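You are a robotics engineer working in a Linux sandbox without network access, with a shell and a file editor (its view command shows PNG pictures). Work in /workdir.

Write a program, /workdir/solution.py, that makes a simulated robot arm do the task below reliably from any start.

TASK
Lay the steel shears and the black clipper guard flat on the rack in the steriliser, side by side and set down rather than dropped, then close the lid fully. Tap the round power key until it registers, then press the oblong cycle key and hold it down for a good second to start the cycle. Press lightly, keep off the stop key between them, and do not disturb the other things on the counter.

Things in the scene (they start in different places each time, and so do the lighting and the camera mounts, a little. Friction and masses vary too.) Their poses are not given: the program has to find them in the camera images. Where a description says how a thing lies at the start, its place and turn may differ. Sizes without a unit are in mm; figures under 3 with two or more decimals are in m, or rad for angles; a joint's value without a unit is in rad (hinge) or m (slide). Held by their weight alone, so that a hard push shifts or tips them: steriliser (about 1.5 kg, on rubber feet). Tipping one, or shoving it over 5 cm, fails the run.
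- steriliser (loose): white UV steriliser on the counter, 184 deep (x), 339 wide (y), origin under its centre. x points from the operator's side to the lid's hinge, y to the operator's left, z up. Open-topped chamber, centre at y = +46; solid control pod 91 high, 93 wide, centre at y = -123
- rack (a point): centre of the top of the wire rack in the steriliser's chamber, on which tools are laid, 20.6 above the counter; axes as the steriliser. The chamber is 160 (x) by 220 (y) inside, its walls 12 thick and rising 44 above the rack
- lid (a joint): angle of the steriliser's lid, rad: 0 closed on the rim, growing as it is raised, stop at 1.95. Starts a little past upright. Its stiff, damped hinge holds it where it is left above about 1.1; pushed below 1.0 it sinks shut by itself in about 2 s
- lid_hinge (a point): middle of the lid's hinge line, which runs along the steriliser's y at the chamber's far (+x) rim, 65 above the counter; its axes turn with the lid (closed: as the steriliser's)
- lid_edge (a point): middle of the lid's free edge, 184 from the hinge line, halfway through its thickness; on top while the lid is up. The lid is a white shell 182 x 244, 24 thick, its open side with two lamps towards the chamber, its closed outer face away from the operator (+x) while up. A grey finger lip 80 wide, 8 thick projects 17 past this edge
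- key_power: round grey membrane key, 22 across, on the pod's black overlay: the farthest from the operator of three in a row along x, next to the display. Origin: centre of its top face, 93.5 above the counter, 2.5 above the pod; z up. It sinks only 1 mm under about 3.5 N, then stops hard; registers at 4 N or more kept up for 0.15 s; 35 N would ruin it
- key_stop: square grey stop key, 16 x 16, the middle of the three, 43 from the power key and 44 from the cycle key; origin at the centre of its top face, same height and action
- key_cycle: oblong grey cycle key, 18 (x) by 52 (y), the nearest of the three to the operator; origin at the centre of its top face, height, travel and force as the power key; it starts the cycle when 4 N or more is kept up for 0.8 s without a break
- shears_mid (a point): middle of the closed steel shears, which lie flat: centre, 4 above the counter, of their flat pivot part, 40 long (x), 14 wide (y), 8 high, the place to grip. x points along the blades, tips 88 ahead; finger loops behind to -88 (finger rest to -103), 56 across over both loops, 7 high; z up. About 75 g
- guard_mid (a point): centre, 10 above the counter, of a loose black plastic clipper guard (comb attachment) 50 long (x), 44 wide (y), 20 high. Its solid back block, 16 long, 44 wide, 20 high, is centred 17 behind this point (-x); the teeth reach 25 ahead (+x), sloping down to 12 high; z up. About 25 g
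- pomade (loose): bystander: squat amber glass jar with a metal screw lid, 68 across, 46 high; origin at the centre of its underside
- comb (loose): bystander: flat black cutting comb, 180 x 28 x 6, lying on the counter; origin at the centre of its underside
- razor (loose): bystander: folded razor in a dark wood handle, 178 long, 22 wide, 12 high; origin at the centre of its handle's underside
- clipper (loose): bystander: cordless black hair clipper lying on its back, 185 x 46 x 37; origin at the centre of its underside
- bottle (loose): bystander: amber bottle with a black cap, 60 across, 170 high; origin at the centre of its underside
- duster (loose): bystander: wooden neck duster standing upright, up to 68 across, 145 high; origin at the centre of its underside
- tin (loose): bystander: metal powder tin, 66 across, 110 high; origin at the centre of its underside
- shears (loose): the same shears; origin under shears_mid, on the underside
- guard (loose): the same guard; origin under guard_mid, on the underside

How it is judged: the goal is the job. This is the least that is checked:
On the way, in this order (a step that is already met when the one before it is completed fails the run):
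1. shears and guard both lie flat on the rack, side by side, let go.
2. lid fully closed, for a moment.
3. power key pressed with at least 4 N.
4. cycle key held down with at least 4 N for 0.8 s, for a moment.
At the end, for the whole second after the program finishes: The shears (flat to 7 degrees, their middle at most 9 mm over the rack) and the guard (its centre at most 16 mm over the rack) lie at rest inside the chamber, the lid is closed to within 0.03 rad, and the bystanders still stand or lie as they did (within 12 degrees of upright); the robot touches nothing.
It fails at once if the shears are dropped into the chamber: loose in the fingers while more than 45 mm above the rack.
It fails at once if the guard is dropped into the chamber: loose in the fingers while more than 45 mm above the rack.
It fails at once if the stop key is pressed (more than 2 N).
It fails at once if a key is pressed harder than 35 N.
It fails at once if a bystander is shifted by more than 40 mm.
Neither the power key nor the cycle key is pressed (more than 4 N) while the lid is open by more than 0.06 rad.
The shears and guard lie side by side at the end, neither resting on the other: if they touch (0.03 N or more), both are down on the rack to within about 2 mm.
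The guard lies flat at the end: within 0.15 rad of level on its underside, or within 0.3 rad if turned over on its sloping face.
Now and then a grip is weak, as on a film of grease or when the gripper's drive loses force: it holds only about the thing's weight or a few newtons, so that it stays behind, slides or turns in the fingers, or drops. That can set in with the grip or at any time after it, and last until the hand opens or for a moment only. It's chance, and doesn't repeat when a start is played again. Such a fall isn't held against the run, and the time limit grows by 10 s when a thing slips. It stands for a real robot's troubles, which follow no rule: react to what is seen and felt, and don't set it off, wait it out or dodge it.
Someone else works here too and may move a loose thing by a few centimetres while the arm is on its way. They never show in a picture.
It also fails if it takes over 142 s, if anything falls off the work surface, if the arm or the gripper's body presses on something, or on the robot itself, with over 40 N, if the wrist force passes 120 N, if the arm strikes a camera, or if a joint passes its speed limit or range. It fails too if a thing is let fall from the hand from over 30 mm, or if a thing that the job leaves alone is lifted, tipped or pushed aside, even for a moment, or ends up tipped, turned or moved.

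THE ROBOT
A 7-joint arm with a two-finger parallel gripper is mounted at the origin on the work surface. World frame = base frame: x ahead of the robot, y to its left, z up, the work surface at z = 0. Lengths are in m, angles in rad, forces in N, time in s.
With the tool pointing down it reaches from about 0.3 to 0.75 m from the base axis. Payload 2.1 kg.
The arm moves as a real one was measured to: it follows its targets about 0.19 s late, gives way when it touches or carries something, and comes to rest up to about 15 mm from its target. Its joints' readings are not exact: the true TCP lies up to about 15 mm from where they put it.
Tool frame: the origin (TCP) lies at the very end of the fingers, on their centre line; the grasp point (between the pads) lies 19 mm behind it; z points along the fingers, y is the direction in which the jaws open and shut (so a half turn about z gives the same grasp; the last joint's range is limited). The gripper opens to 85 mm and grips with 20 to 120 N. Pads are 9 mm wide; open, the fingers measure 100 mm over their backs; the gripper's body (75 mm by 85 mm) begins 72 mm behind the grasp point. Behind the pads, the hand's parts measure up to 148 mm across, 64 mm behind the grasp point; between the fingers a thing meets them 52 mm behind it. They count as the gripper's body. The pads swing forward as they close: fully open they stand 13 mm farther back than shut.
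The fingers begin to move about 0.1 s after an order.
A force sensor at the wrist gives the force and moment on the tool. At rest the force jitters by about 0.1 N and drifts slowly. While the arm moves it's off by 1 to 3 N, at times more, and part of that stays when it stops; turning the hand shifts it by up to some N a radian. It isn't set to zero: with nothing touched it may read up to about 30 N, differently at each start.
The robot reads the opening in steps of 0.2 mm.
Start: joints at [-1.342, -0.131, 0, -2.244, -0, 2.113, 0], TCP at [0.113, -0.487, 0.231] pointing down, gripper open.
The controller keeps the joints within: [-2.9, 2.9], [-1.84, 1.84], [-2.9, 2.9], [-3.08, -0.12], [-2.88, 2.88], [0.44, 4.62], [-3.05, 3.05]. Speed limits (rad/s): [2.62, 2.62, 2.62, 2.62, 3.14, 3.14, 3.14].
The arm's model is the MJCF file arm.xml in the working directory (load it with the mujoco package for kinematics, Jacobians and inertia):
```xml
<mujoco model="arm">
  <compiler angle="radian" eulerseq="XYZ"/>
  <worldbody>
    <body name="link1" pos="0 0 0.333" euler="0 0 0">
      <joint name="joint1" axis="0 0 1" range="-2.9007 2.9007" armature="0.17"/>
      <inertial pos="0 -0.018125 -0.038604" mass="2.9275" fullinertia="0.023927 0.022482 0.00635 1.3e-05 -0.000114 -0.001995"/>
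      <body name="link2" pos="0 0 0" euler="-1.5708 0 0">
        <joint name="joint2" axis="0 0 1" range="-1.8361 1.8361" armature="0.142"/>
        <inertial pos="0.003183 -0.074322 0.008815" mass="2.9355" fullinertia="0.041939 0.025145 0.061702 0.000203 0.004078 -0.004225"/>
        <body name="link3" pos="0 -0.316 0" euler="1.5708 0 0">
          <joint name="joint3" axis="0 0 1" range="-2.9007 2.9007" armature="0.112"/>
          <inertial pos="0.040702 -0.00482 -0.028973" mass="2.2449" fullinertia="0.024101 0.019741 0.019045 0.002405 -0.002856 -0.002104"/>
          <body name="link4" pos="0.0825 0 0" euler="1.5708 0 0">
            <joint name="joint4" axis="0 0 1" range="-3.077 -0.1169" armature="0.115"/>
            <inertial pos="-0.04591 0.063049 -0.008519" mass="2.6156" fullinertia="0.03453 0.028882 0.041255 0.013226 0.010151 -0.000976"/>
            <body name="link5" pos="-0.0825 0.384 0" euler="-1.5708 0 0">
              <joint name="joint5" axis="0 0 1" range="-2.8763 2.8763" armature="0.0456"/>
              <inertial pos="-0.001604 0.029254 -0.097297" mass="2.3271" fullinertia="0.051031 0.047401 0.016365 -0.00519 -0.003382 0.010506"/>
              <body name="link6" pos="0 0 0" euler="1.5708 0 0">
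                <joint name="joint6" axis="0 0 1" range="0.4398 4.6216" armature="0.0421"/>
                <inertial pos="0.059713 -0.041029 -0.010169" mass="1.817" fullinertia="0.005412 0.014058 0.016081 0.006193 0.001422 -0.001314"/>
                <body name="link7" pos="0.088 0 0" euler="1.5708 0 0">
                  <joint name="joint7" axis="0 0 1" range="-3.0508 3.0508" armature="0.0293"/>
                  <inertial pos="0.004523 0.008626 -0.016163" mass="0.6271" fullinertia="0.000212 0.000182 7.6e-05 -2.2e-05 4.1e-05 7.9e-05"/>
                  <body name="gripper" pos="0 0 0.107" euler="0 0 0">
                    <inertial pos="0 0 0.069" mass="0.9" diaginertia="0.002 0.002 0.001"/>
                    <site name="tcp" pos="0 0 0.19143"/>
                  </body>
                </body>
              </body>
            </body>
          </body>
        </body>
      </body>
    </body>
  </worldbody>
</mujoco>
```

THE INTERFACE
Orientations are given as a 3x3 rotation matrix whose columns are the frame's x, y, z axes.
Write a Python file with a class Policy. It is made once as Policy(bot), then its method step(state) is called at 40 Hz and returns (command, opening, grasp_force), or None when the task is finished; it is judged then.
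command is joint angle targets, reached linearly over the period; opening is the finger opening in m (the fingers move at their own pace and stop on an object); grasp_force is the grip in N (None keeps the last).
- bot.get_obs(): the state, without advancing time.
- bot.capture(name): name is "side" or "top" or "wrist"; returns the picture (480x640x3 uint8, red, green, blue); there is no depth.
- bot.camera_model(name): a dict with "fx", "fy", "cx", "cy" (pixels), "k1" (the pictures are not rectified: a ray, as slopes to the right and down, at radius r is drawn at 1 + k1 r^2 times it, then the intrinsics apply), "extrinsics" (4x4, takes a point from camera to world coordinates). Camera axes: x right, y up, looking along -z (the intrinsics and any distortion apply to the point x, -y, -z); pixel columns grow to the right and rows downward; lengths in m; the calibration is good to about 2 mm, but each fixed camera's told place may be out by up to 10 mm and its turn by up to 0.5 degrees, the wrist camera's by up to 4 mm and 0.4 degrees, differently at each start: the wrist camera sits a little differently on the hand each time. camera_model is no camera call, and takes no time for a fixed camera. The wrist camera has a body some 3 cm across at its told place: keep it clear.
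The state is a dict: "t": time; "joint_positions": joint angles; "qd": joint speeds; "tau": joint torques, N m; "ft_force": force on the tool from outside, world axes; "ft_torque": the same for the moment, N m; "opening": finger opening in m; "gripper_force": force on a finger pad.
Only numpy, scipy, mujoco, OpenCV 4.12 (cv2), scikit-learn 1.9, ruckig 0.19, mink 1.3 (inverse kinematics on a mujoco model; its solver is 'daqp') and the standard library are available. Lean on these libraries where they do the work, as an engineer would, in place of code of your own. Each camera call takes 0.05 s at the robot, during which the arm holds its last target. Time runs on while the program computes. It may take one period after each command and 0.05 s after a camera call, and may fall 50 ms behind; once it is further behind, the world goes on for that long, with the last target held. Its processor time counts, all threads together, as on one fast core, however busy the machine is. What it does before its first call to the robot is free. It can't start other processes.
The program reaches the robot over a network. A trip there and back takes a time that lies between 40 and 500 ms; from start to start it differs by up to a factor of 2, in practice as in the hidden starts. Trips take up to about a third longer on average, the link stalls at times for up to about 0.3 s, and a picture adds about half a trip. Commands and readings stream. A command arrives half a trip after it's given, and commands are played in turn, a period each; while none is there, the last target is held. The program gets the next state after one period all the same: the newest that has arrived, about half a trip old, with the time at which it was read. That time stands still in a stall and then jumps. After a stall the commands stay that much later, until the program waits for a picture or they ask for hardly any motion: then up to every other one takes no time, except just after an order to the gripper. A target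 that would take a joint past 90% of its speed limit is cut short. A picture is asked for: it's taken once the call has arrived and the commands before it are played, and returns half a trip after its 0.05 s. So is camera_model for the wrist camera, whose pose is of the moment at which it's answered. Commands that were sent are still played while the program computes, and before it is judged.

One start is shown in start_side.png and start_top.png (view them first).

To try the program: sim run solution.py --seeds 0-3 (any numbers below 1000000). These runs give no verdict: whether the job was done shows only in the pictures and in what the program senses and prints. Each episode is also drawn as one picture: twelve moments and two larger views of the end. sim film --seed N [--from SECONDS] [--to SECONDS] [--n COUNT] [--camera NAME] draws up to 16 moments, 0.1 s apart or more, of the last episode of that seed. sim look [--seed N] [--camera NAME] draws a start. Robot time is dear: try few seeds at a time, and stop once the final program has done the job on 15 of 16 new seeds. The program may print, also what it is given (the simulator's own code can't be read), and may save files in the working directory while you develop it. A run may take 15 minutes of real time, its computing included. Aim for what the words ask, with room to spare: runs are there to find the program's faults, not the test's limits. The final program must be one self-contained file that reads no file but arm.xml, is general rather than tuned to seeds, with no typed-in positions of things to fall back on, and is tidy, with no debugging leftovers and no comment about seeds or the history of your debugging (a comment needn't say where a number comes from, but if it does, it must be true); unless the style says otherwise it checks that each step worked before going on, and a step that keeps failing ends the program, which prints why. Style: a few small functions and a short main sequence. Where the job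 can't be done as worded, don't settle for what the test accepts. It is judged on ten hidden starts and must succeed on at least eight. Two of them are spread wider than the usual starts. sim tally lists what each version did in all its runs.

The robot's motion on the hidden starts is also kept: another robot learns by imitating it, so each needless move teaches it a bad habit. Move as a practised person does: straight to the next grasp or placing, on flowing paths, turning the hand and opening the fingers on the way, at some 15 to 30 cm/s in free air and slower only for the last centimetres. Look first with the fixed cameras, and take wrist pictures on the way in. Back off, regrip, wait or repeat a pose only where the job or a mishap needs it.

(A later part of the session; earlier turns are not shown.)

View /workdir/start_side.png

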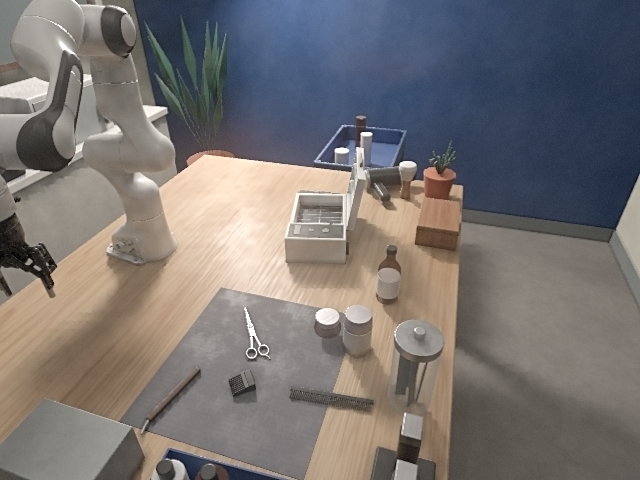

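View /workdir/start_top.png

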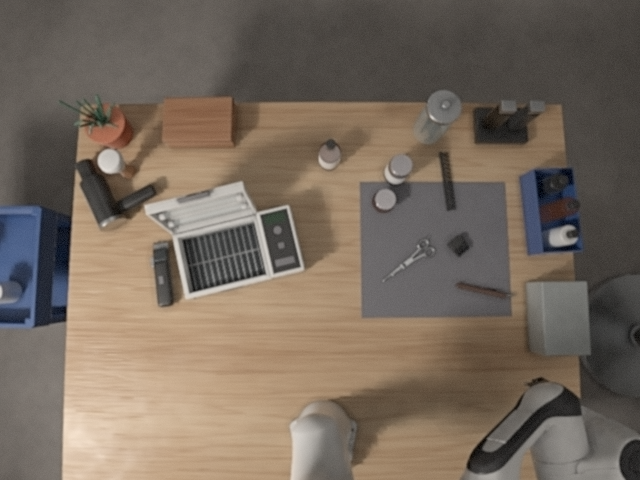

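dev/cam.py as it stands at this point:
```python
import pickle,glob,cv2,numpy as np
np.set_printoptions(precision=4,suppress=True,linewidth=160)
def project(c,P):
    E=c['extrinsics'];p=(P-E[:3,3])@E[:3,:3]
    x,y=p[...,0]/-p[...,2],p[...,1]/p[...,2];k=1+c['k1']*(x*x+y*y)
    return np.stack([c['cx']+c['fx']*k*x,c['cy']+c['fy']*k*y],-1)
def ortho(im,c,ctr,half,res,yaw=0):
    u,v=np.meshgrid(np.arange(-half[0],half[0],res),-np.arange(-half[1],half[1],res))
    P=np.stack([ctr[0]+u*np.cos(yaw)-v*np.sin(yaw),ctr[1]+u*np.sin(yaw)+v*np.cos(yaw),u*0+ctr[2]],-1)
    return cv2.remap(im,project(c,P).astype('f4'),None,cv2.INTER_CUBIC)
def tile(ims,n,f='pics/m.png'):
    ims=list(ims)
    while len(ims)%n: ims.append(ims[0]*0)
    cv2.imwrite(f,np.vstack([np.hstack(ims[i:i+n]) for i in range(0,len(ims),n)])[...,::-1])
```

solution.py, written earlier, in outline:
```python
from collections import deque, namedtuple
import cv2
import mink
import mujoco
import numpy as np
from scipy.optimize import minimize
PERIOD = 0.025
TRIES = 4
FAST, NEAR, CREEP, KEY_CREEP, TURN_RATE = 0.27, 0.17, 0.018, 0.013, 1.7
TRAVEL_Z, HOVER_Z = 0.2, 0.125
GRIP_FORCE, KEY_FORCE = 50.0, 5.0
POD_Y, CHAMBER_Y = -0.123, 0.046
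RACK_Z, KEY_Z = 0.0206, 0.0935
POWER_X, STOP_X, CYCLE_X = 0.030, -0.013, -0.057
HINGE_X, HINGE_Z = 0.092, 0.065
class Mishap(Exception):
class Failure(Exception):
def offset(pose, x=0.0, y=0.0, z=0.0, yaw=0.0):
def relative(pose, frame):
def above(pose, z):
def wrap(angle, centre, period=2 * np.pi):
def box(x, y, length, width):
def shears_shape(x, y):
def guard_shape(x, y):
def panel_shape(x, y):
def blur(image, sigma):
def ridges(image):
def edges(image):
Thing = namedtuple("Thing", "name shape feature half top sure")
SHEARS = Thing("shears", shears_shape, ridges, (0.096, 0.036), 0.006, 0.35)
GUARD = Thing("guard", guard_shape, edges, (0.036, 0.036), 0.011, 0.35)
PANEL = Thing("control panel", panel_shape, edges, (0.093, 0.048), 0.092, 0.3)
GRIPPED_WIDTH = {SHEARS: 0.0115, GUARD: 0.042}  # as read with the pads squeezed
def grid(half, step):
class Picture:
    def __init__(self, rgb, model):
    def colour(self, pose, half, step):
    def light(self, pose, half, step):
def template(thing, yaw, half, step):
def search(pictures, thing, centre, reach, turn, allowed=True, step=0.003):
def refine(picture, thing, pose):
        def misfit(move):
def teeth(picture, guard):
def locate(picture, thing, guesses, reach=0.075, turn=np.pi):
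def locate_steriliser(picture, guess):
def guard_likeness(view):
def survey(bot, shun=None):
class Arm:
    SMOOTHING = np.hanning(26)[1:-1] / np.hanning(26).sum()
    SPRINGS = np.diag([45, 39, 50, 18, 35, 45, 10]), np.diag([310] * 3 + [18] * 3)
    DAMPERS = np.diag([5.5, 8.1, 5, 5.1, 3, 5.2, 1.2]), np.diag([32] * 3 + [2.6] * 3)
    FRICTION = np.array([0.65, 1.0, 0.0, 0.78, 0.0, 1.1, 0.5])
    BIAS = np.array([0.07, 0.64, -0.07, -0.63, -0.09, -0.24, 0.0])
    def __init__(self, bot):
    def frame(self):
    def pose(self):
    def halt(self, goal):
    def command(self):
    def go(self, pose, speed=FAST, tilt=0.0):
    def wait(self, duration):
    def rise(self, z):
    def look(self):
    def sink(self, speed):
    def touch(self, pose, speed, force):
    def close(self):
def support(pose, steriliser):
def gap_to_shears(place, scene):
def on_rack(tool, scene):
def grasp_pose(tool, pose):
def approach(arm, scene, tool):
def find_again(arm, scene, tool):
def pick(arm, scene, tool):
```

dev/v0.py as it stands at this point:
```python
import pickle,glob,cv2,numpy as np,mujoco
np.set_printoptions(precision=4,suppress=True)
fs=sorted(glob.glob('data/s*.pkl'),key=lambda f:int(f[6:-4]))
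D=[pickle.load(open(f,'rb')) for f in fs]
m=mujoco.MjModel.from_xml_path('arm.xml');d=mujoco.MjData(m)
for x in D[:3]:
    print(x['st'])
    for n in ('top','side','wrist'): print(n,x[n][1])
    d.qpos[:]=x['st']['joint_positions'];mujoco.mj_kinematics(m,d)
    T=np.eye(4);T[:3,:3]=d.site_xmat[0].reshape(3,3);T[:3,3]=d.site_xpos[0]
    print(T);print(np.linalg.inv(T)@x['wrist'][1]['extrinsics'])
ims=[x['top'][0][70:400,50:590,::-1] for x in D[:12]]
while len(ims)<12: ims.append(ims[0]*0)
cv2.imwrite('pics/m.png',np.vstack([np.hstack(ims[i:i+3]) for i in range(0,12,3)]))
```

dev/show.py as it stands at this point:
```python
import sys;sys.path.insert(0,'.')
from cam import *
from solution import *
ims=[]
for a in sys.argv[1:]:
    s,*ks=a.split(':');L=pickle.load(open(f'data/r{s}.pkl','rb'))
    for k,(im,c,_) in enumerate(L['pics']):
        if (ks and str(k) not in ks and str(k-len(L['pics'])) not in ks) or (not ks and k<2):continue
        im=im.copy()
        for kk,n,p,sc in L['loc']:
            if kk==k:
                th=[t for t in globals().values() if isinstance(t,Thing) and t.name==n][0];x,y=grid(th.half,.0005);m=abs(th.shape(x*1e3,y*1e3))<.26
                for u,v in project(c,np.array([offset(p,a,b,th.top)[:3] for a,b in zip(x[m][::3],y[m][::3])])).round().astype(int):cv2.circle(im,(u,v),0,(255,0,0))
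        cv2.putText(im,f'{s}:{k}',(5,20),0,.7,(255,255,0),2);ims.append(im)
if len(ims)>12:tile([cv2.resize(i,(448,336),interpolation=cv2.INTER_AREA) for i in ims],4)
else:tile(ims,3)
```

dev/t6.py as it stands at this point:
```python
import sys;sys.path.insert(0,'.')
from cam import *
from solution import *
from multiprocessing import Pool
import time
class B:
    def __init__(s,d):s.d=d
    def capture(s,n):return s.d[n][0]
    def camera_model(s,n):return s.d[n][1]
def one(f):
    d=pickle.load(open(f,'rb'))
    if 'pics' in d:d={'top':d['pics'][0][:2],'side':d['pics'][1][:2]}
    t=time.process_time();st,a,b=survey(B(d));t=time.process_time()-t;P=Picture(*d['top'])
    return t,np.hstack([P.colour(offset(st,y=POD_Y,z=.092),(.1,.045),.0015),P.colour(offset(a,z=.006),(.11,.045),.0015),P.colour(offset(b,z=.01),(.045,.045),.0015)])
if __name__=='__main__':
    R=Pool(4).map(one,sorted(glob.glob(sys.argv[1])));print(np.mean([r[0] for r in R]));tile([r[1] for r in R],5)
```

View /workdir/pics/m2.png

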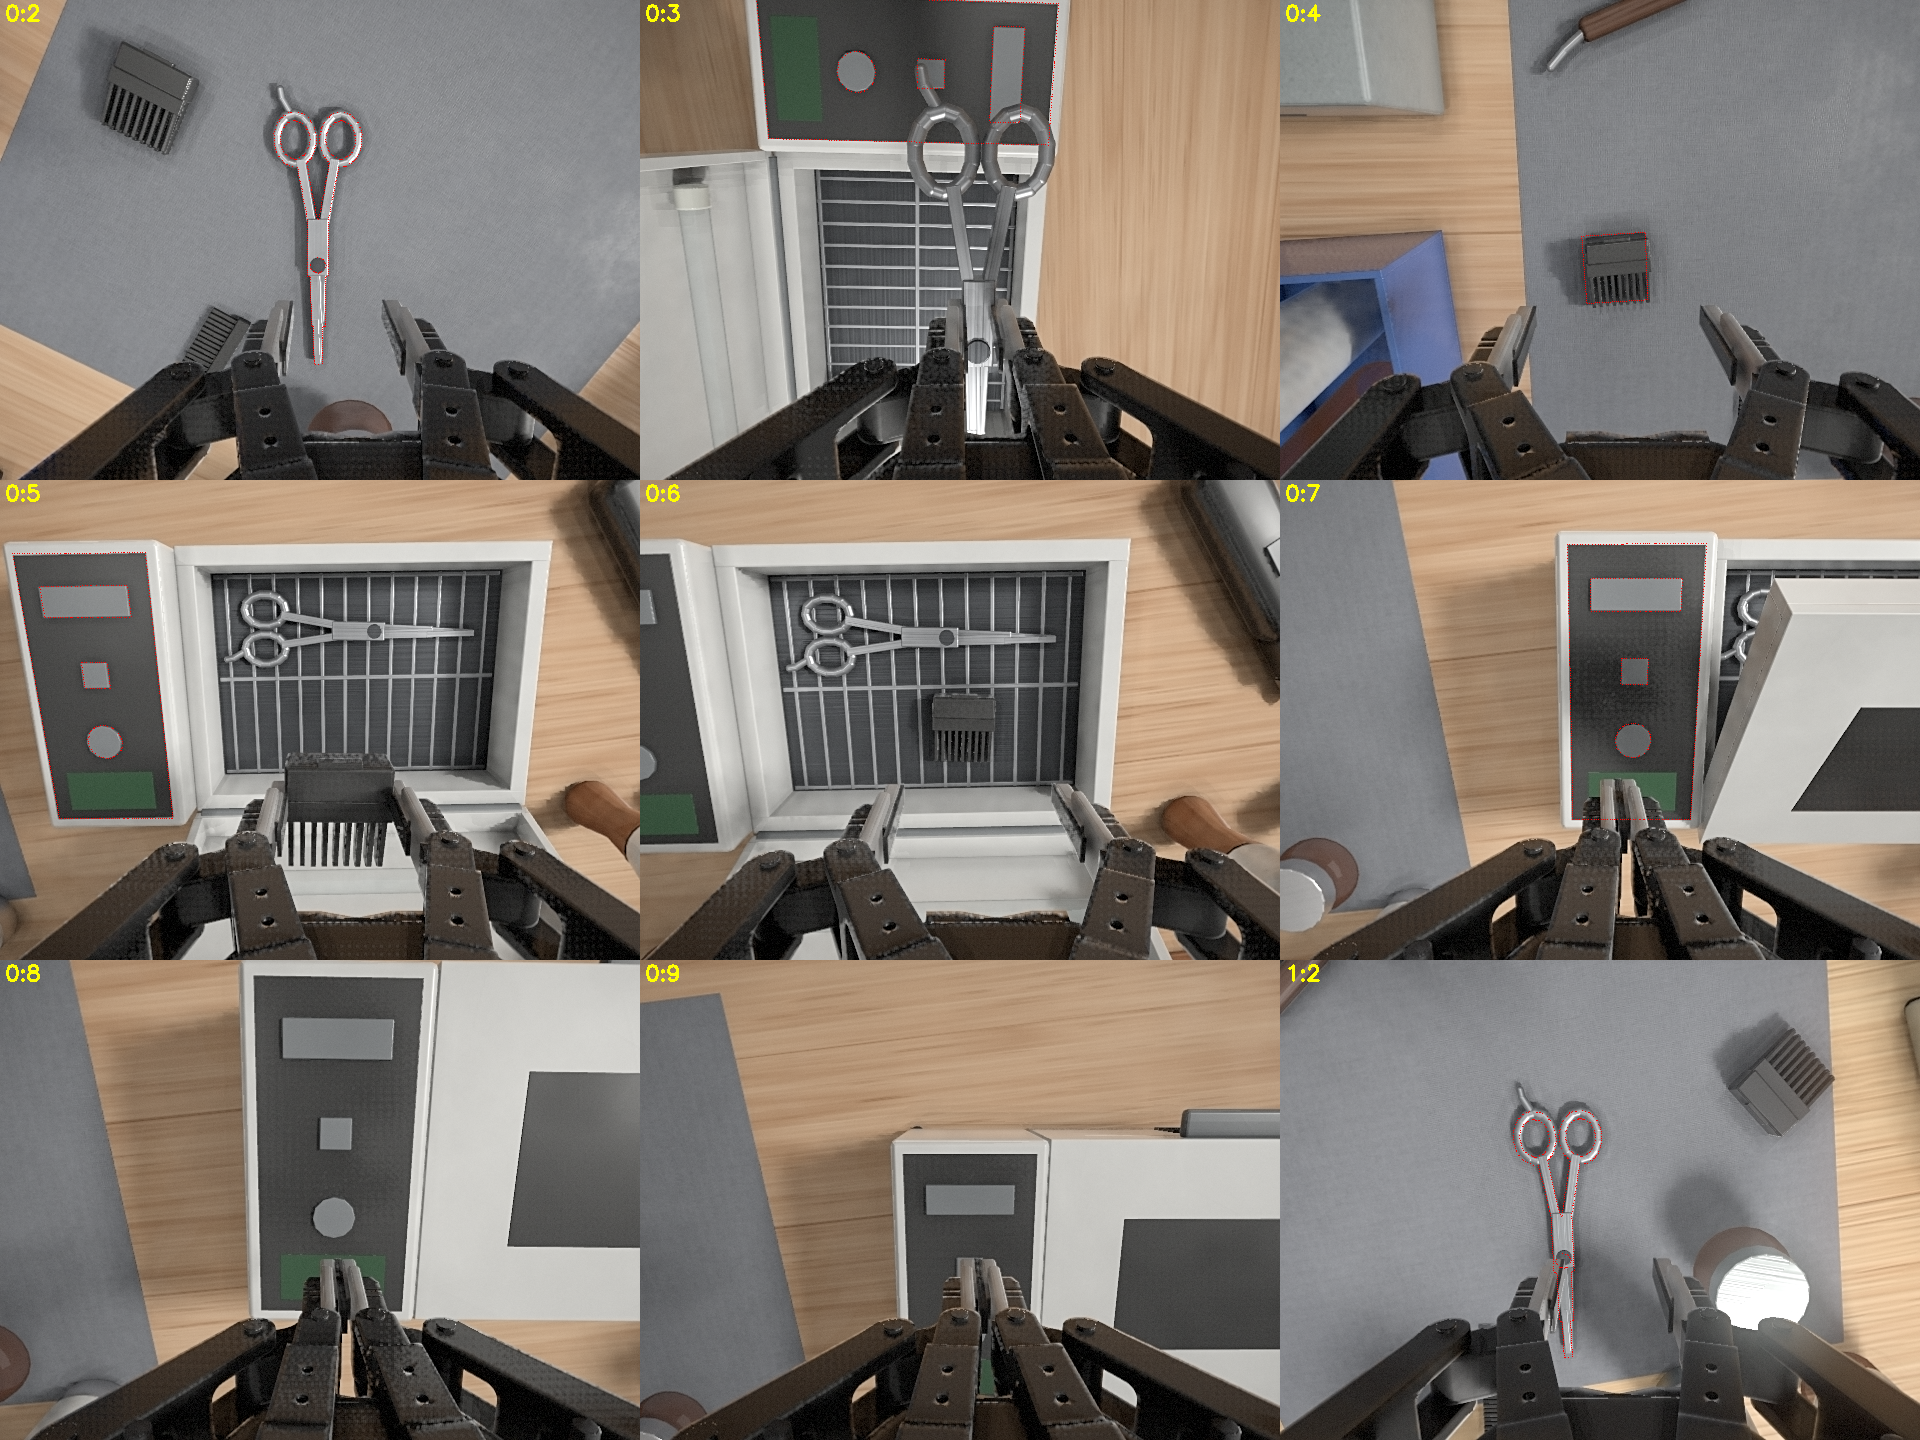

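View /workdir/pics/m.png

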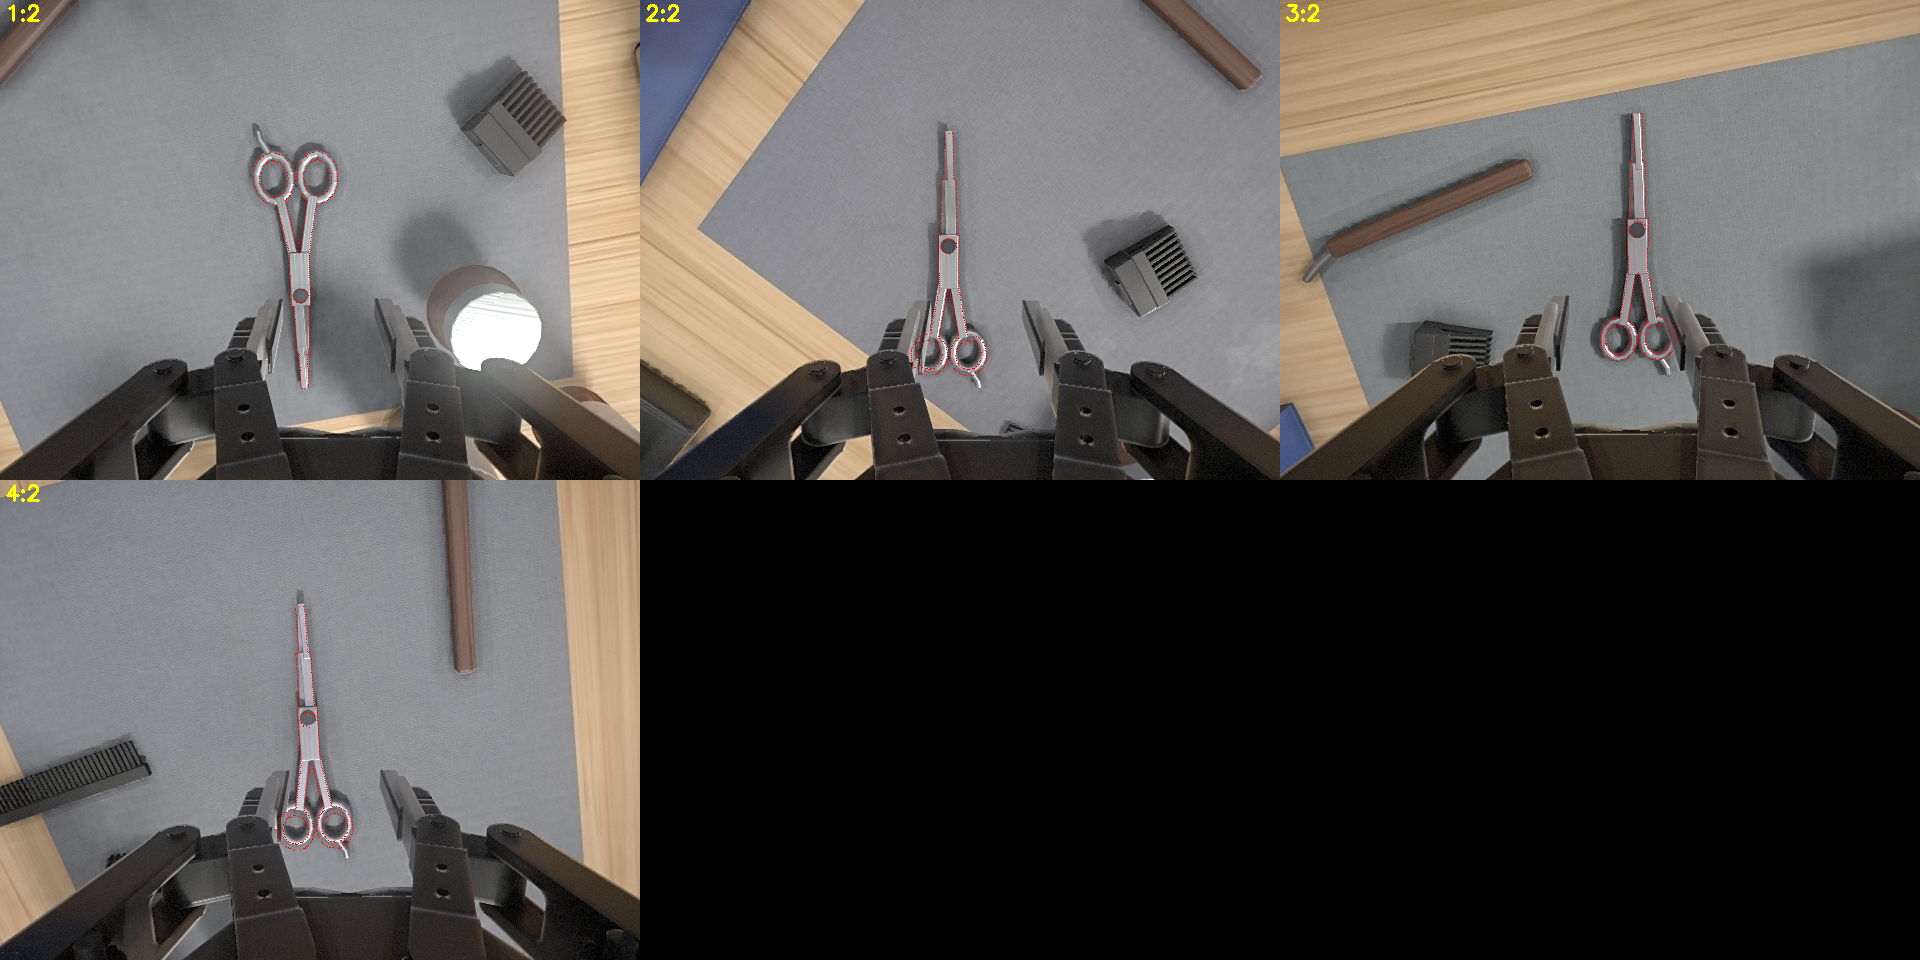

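```bash
cd /workdir; sed -i 's/^HINGE_X, HINGE_Z = .*/&\nSHEARS_X = -0.034/' solution.py; sed -i 's/st,a,b=survey(B(d))/st,a,b=survey(B(d)).values()/' dev/t6.py; python dev/t6.py 'data/s*.pkl'
cat > dev/t7.py <<'E'
import sys;sys.path.insert(0,'.')
from cam import *
from solution import *
import solution
for s in range(1,7):
    L=pickle.load(open(f'data/r{s}.pkl','rb'));k,n,p,sc=L['loc'][0];P=Picture(*L['pics'][k][:2]);print(s,p,'%.2f'%sc,[l[2]['opening'] for l in L['log'][-1:]])
    for dz in(0,.008,.016):
        q=p.copy();q[:3]+=(P.eye-p[:3])*dz/(P.eye[2]-p[2]);print('   ',*refine(P,SHEARS,q),*refine(P,SHEARS._replace(feature=edges),q))
E
python dev/t7.py
```

View /workdir/pics/m.png

```text
0.7756084993488374
1 [ 0.5847 -0.3125  0.0101 -0.1459] 0.93 [0.010395000000000001]
    [ 0.5847 -0.3125  0.0091 -0.1462] 0.9275067448616028 [ 0.5851 -0.3124  0.0073 -0.1461] 0.7706013917922974
    [ 0.5848 -0.3125  0.0087 -0.1461] 0.9269368052482605 [ 0.5852 -0.3124  0.0071 -0.1458] 0.7707091569900513
    [ 0.5848 -0.3125  0.009  -0.1462] 0.9277164340019226 [ 0.585  -0.3123  0.0075 -0.1454] 0.7706805467605591
2 [ 0.6048 -0.407   0.0111 -2.4263] 0.76 [0.010395000000000001]
    [ 0.6049 -0.4069  0.0056 -2.4264] 0.7611554861068726 [ 0.6054 -0.4063  0.0048 -2.4263] 0.6813883781433105
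    [ 0.6049 -0.4069  0.0056 -2.426 ] 0.7609364986419678 [ 0.6054 -0.4064  0.005  -2.426 ] 0.6817975044250488
    [ 0.6047 -0.4071  0.0061 -2.4263] 0.7606440782546997 [ 0.6054 -0.4064  0.0051 -2.4261] 0.6814366579055786
3 [ 0.4044 -0.3319  0.0076  2.9941] 0.83 [0.010206000000000002]
    [ 0.4059 -0.3319  0.0037  2.9942] 0.8247515559196472 [ 0.4069 -0.3317  0.002   2.9905] 0.7355729937553406
    [ 0.4059 -0.3319  0.0035  2.9941] 0.8248581886291504 [ 0.4061 -0.3315  0.0039  2.9927] 0.7332330346107483
    [ 0.406  -0.3319  0.0034  2.9939] 0.8249198794364929 [ 0.4067 -0.3316  0.0022  2.99  ] 0.7353259325027466
4 [ 0.4883 -0.3644  0.0087 -1.7281] 0.82 [0.010395000000000001]
    [ 0.4883 -0.3643  0.0001 -1.7291] 0.8213931322097778 [ 0.4884 -0.3632 -0.0017 -1.732 ] 0.7163782119750977
    [ 0.4883 -0.3645  0.0004 -1.7284] 0.8217662572860718 [ 0.4885 -0.3631 -0.0017 -1.7317] 0.7165086269378662
    [ 0.4866 -0.3691  0.024  -1.7407] 0.3262098729610443 [ 0.4884 -0.3632 -0.0016 -1.7311] 0.7157778739929199
5 [ 0.5023 -0.2907  0.0082 -2.4199] 0.73 [0.010395000000000001]
    [ 0.5025 -0.2906  0.0008 -2.4196] 0.7331787347793579 [ 0.5036 -0.2898 -0.0016 -2.4129] 0.6468043327331543
    [ 0.5025 -0.2909  0.0012 -2.4141] 0.7324053049087524 [ 0.5032 -0.2896 -0.0011 -2.4159] 0.6490379571914673
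    [ 0.5035 -0.2903 -0.0009 -2.4087] 0.7268408536911011 [ 0.5027 -0.2897 -0.0001 -2.4217] 0.6379246711730957
6 [ 0.4266 -0.3838  0.0085 -2.64  ] 0.85 [0.010395000000000001]
    [ 0.4264 -0.3838  0.0056 -2.6405] 0.8465931415557861 [ 0.4266 -0.3833  0.0052 -2.6404] 0.7585550546646118
    [ 0.4256 -0.3842  0.0073 -2.6419] 0.8483047485351562 [ 0.428  -0.3825  0.0026 -2.6414] 0.7590710520744324
    [ 0.4265 -0.3838  0.0057 -2.64  ] 0.8458155989646912 [ 0.4279 -0.3826  0.0028 -2.6412] 0.7593141198158264
```

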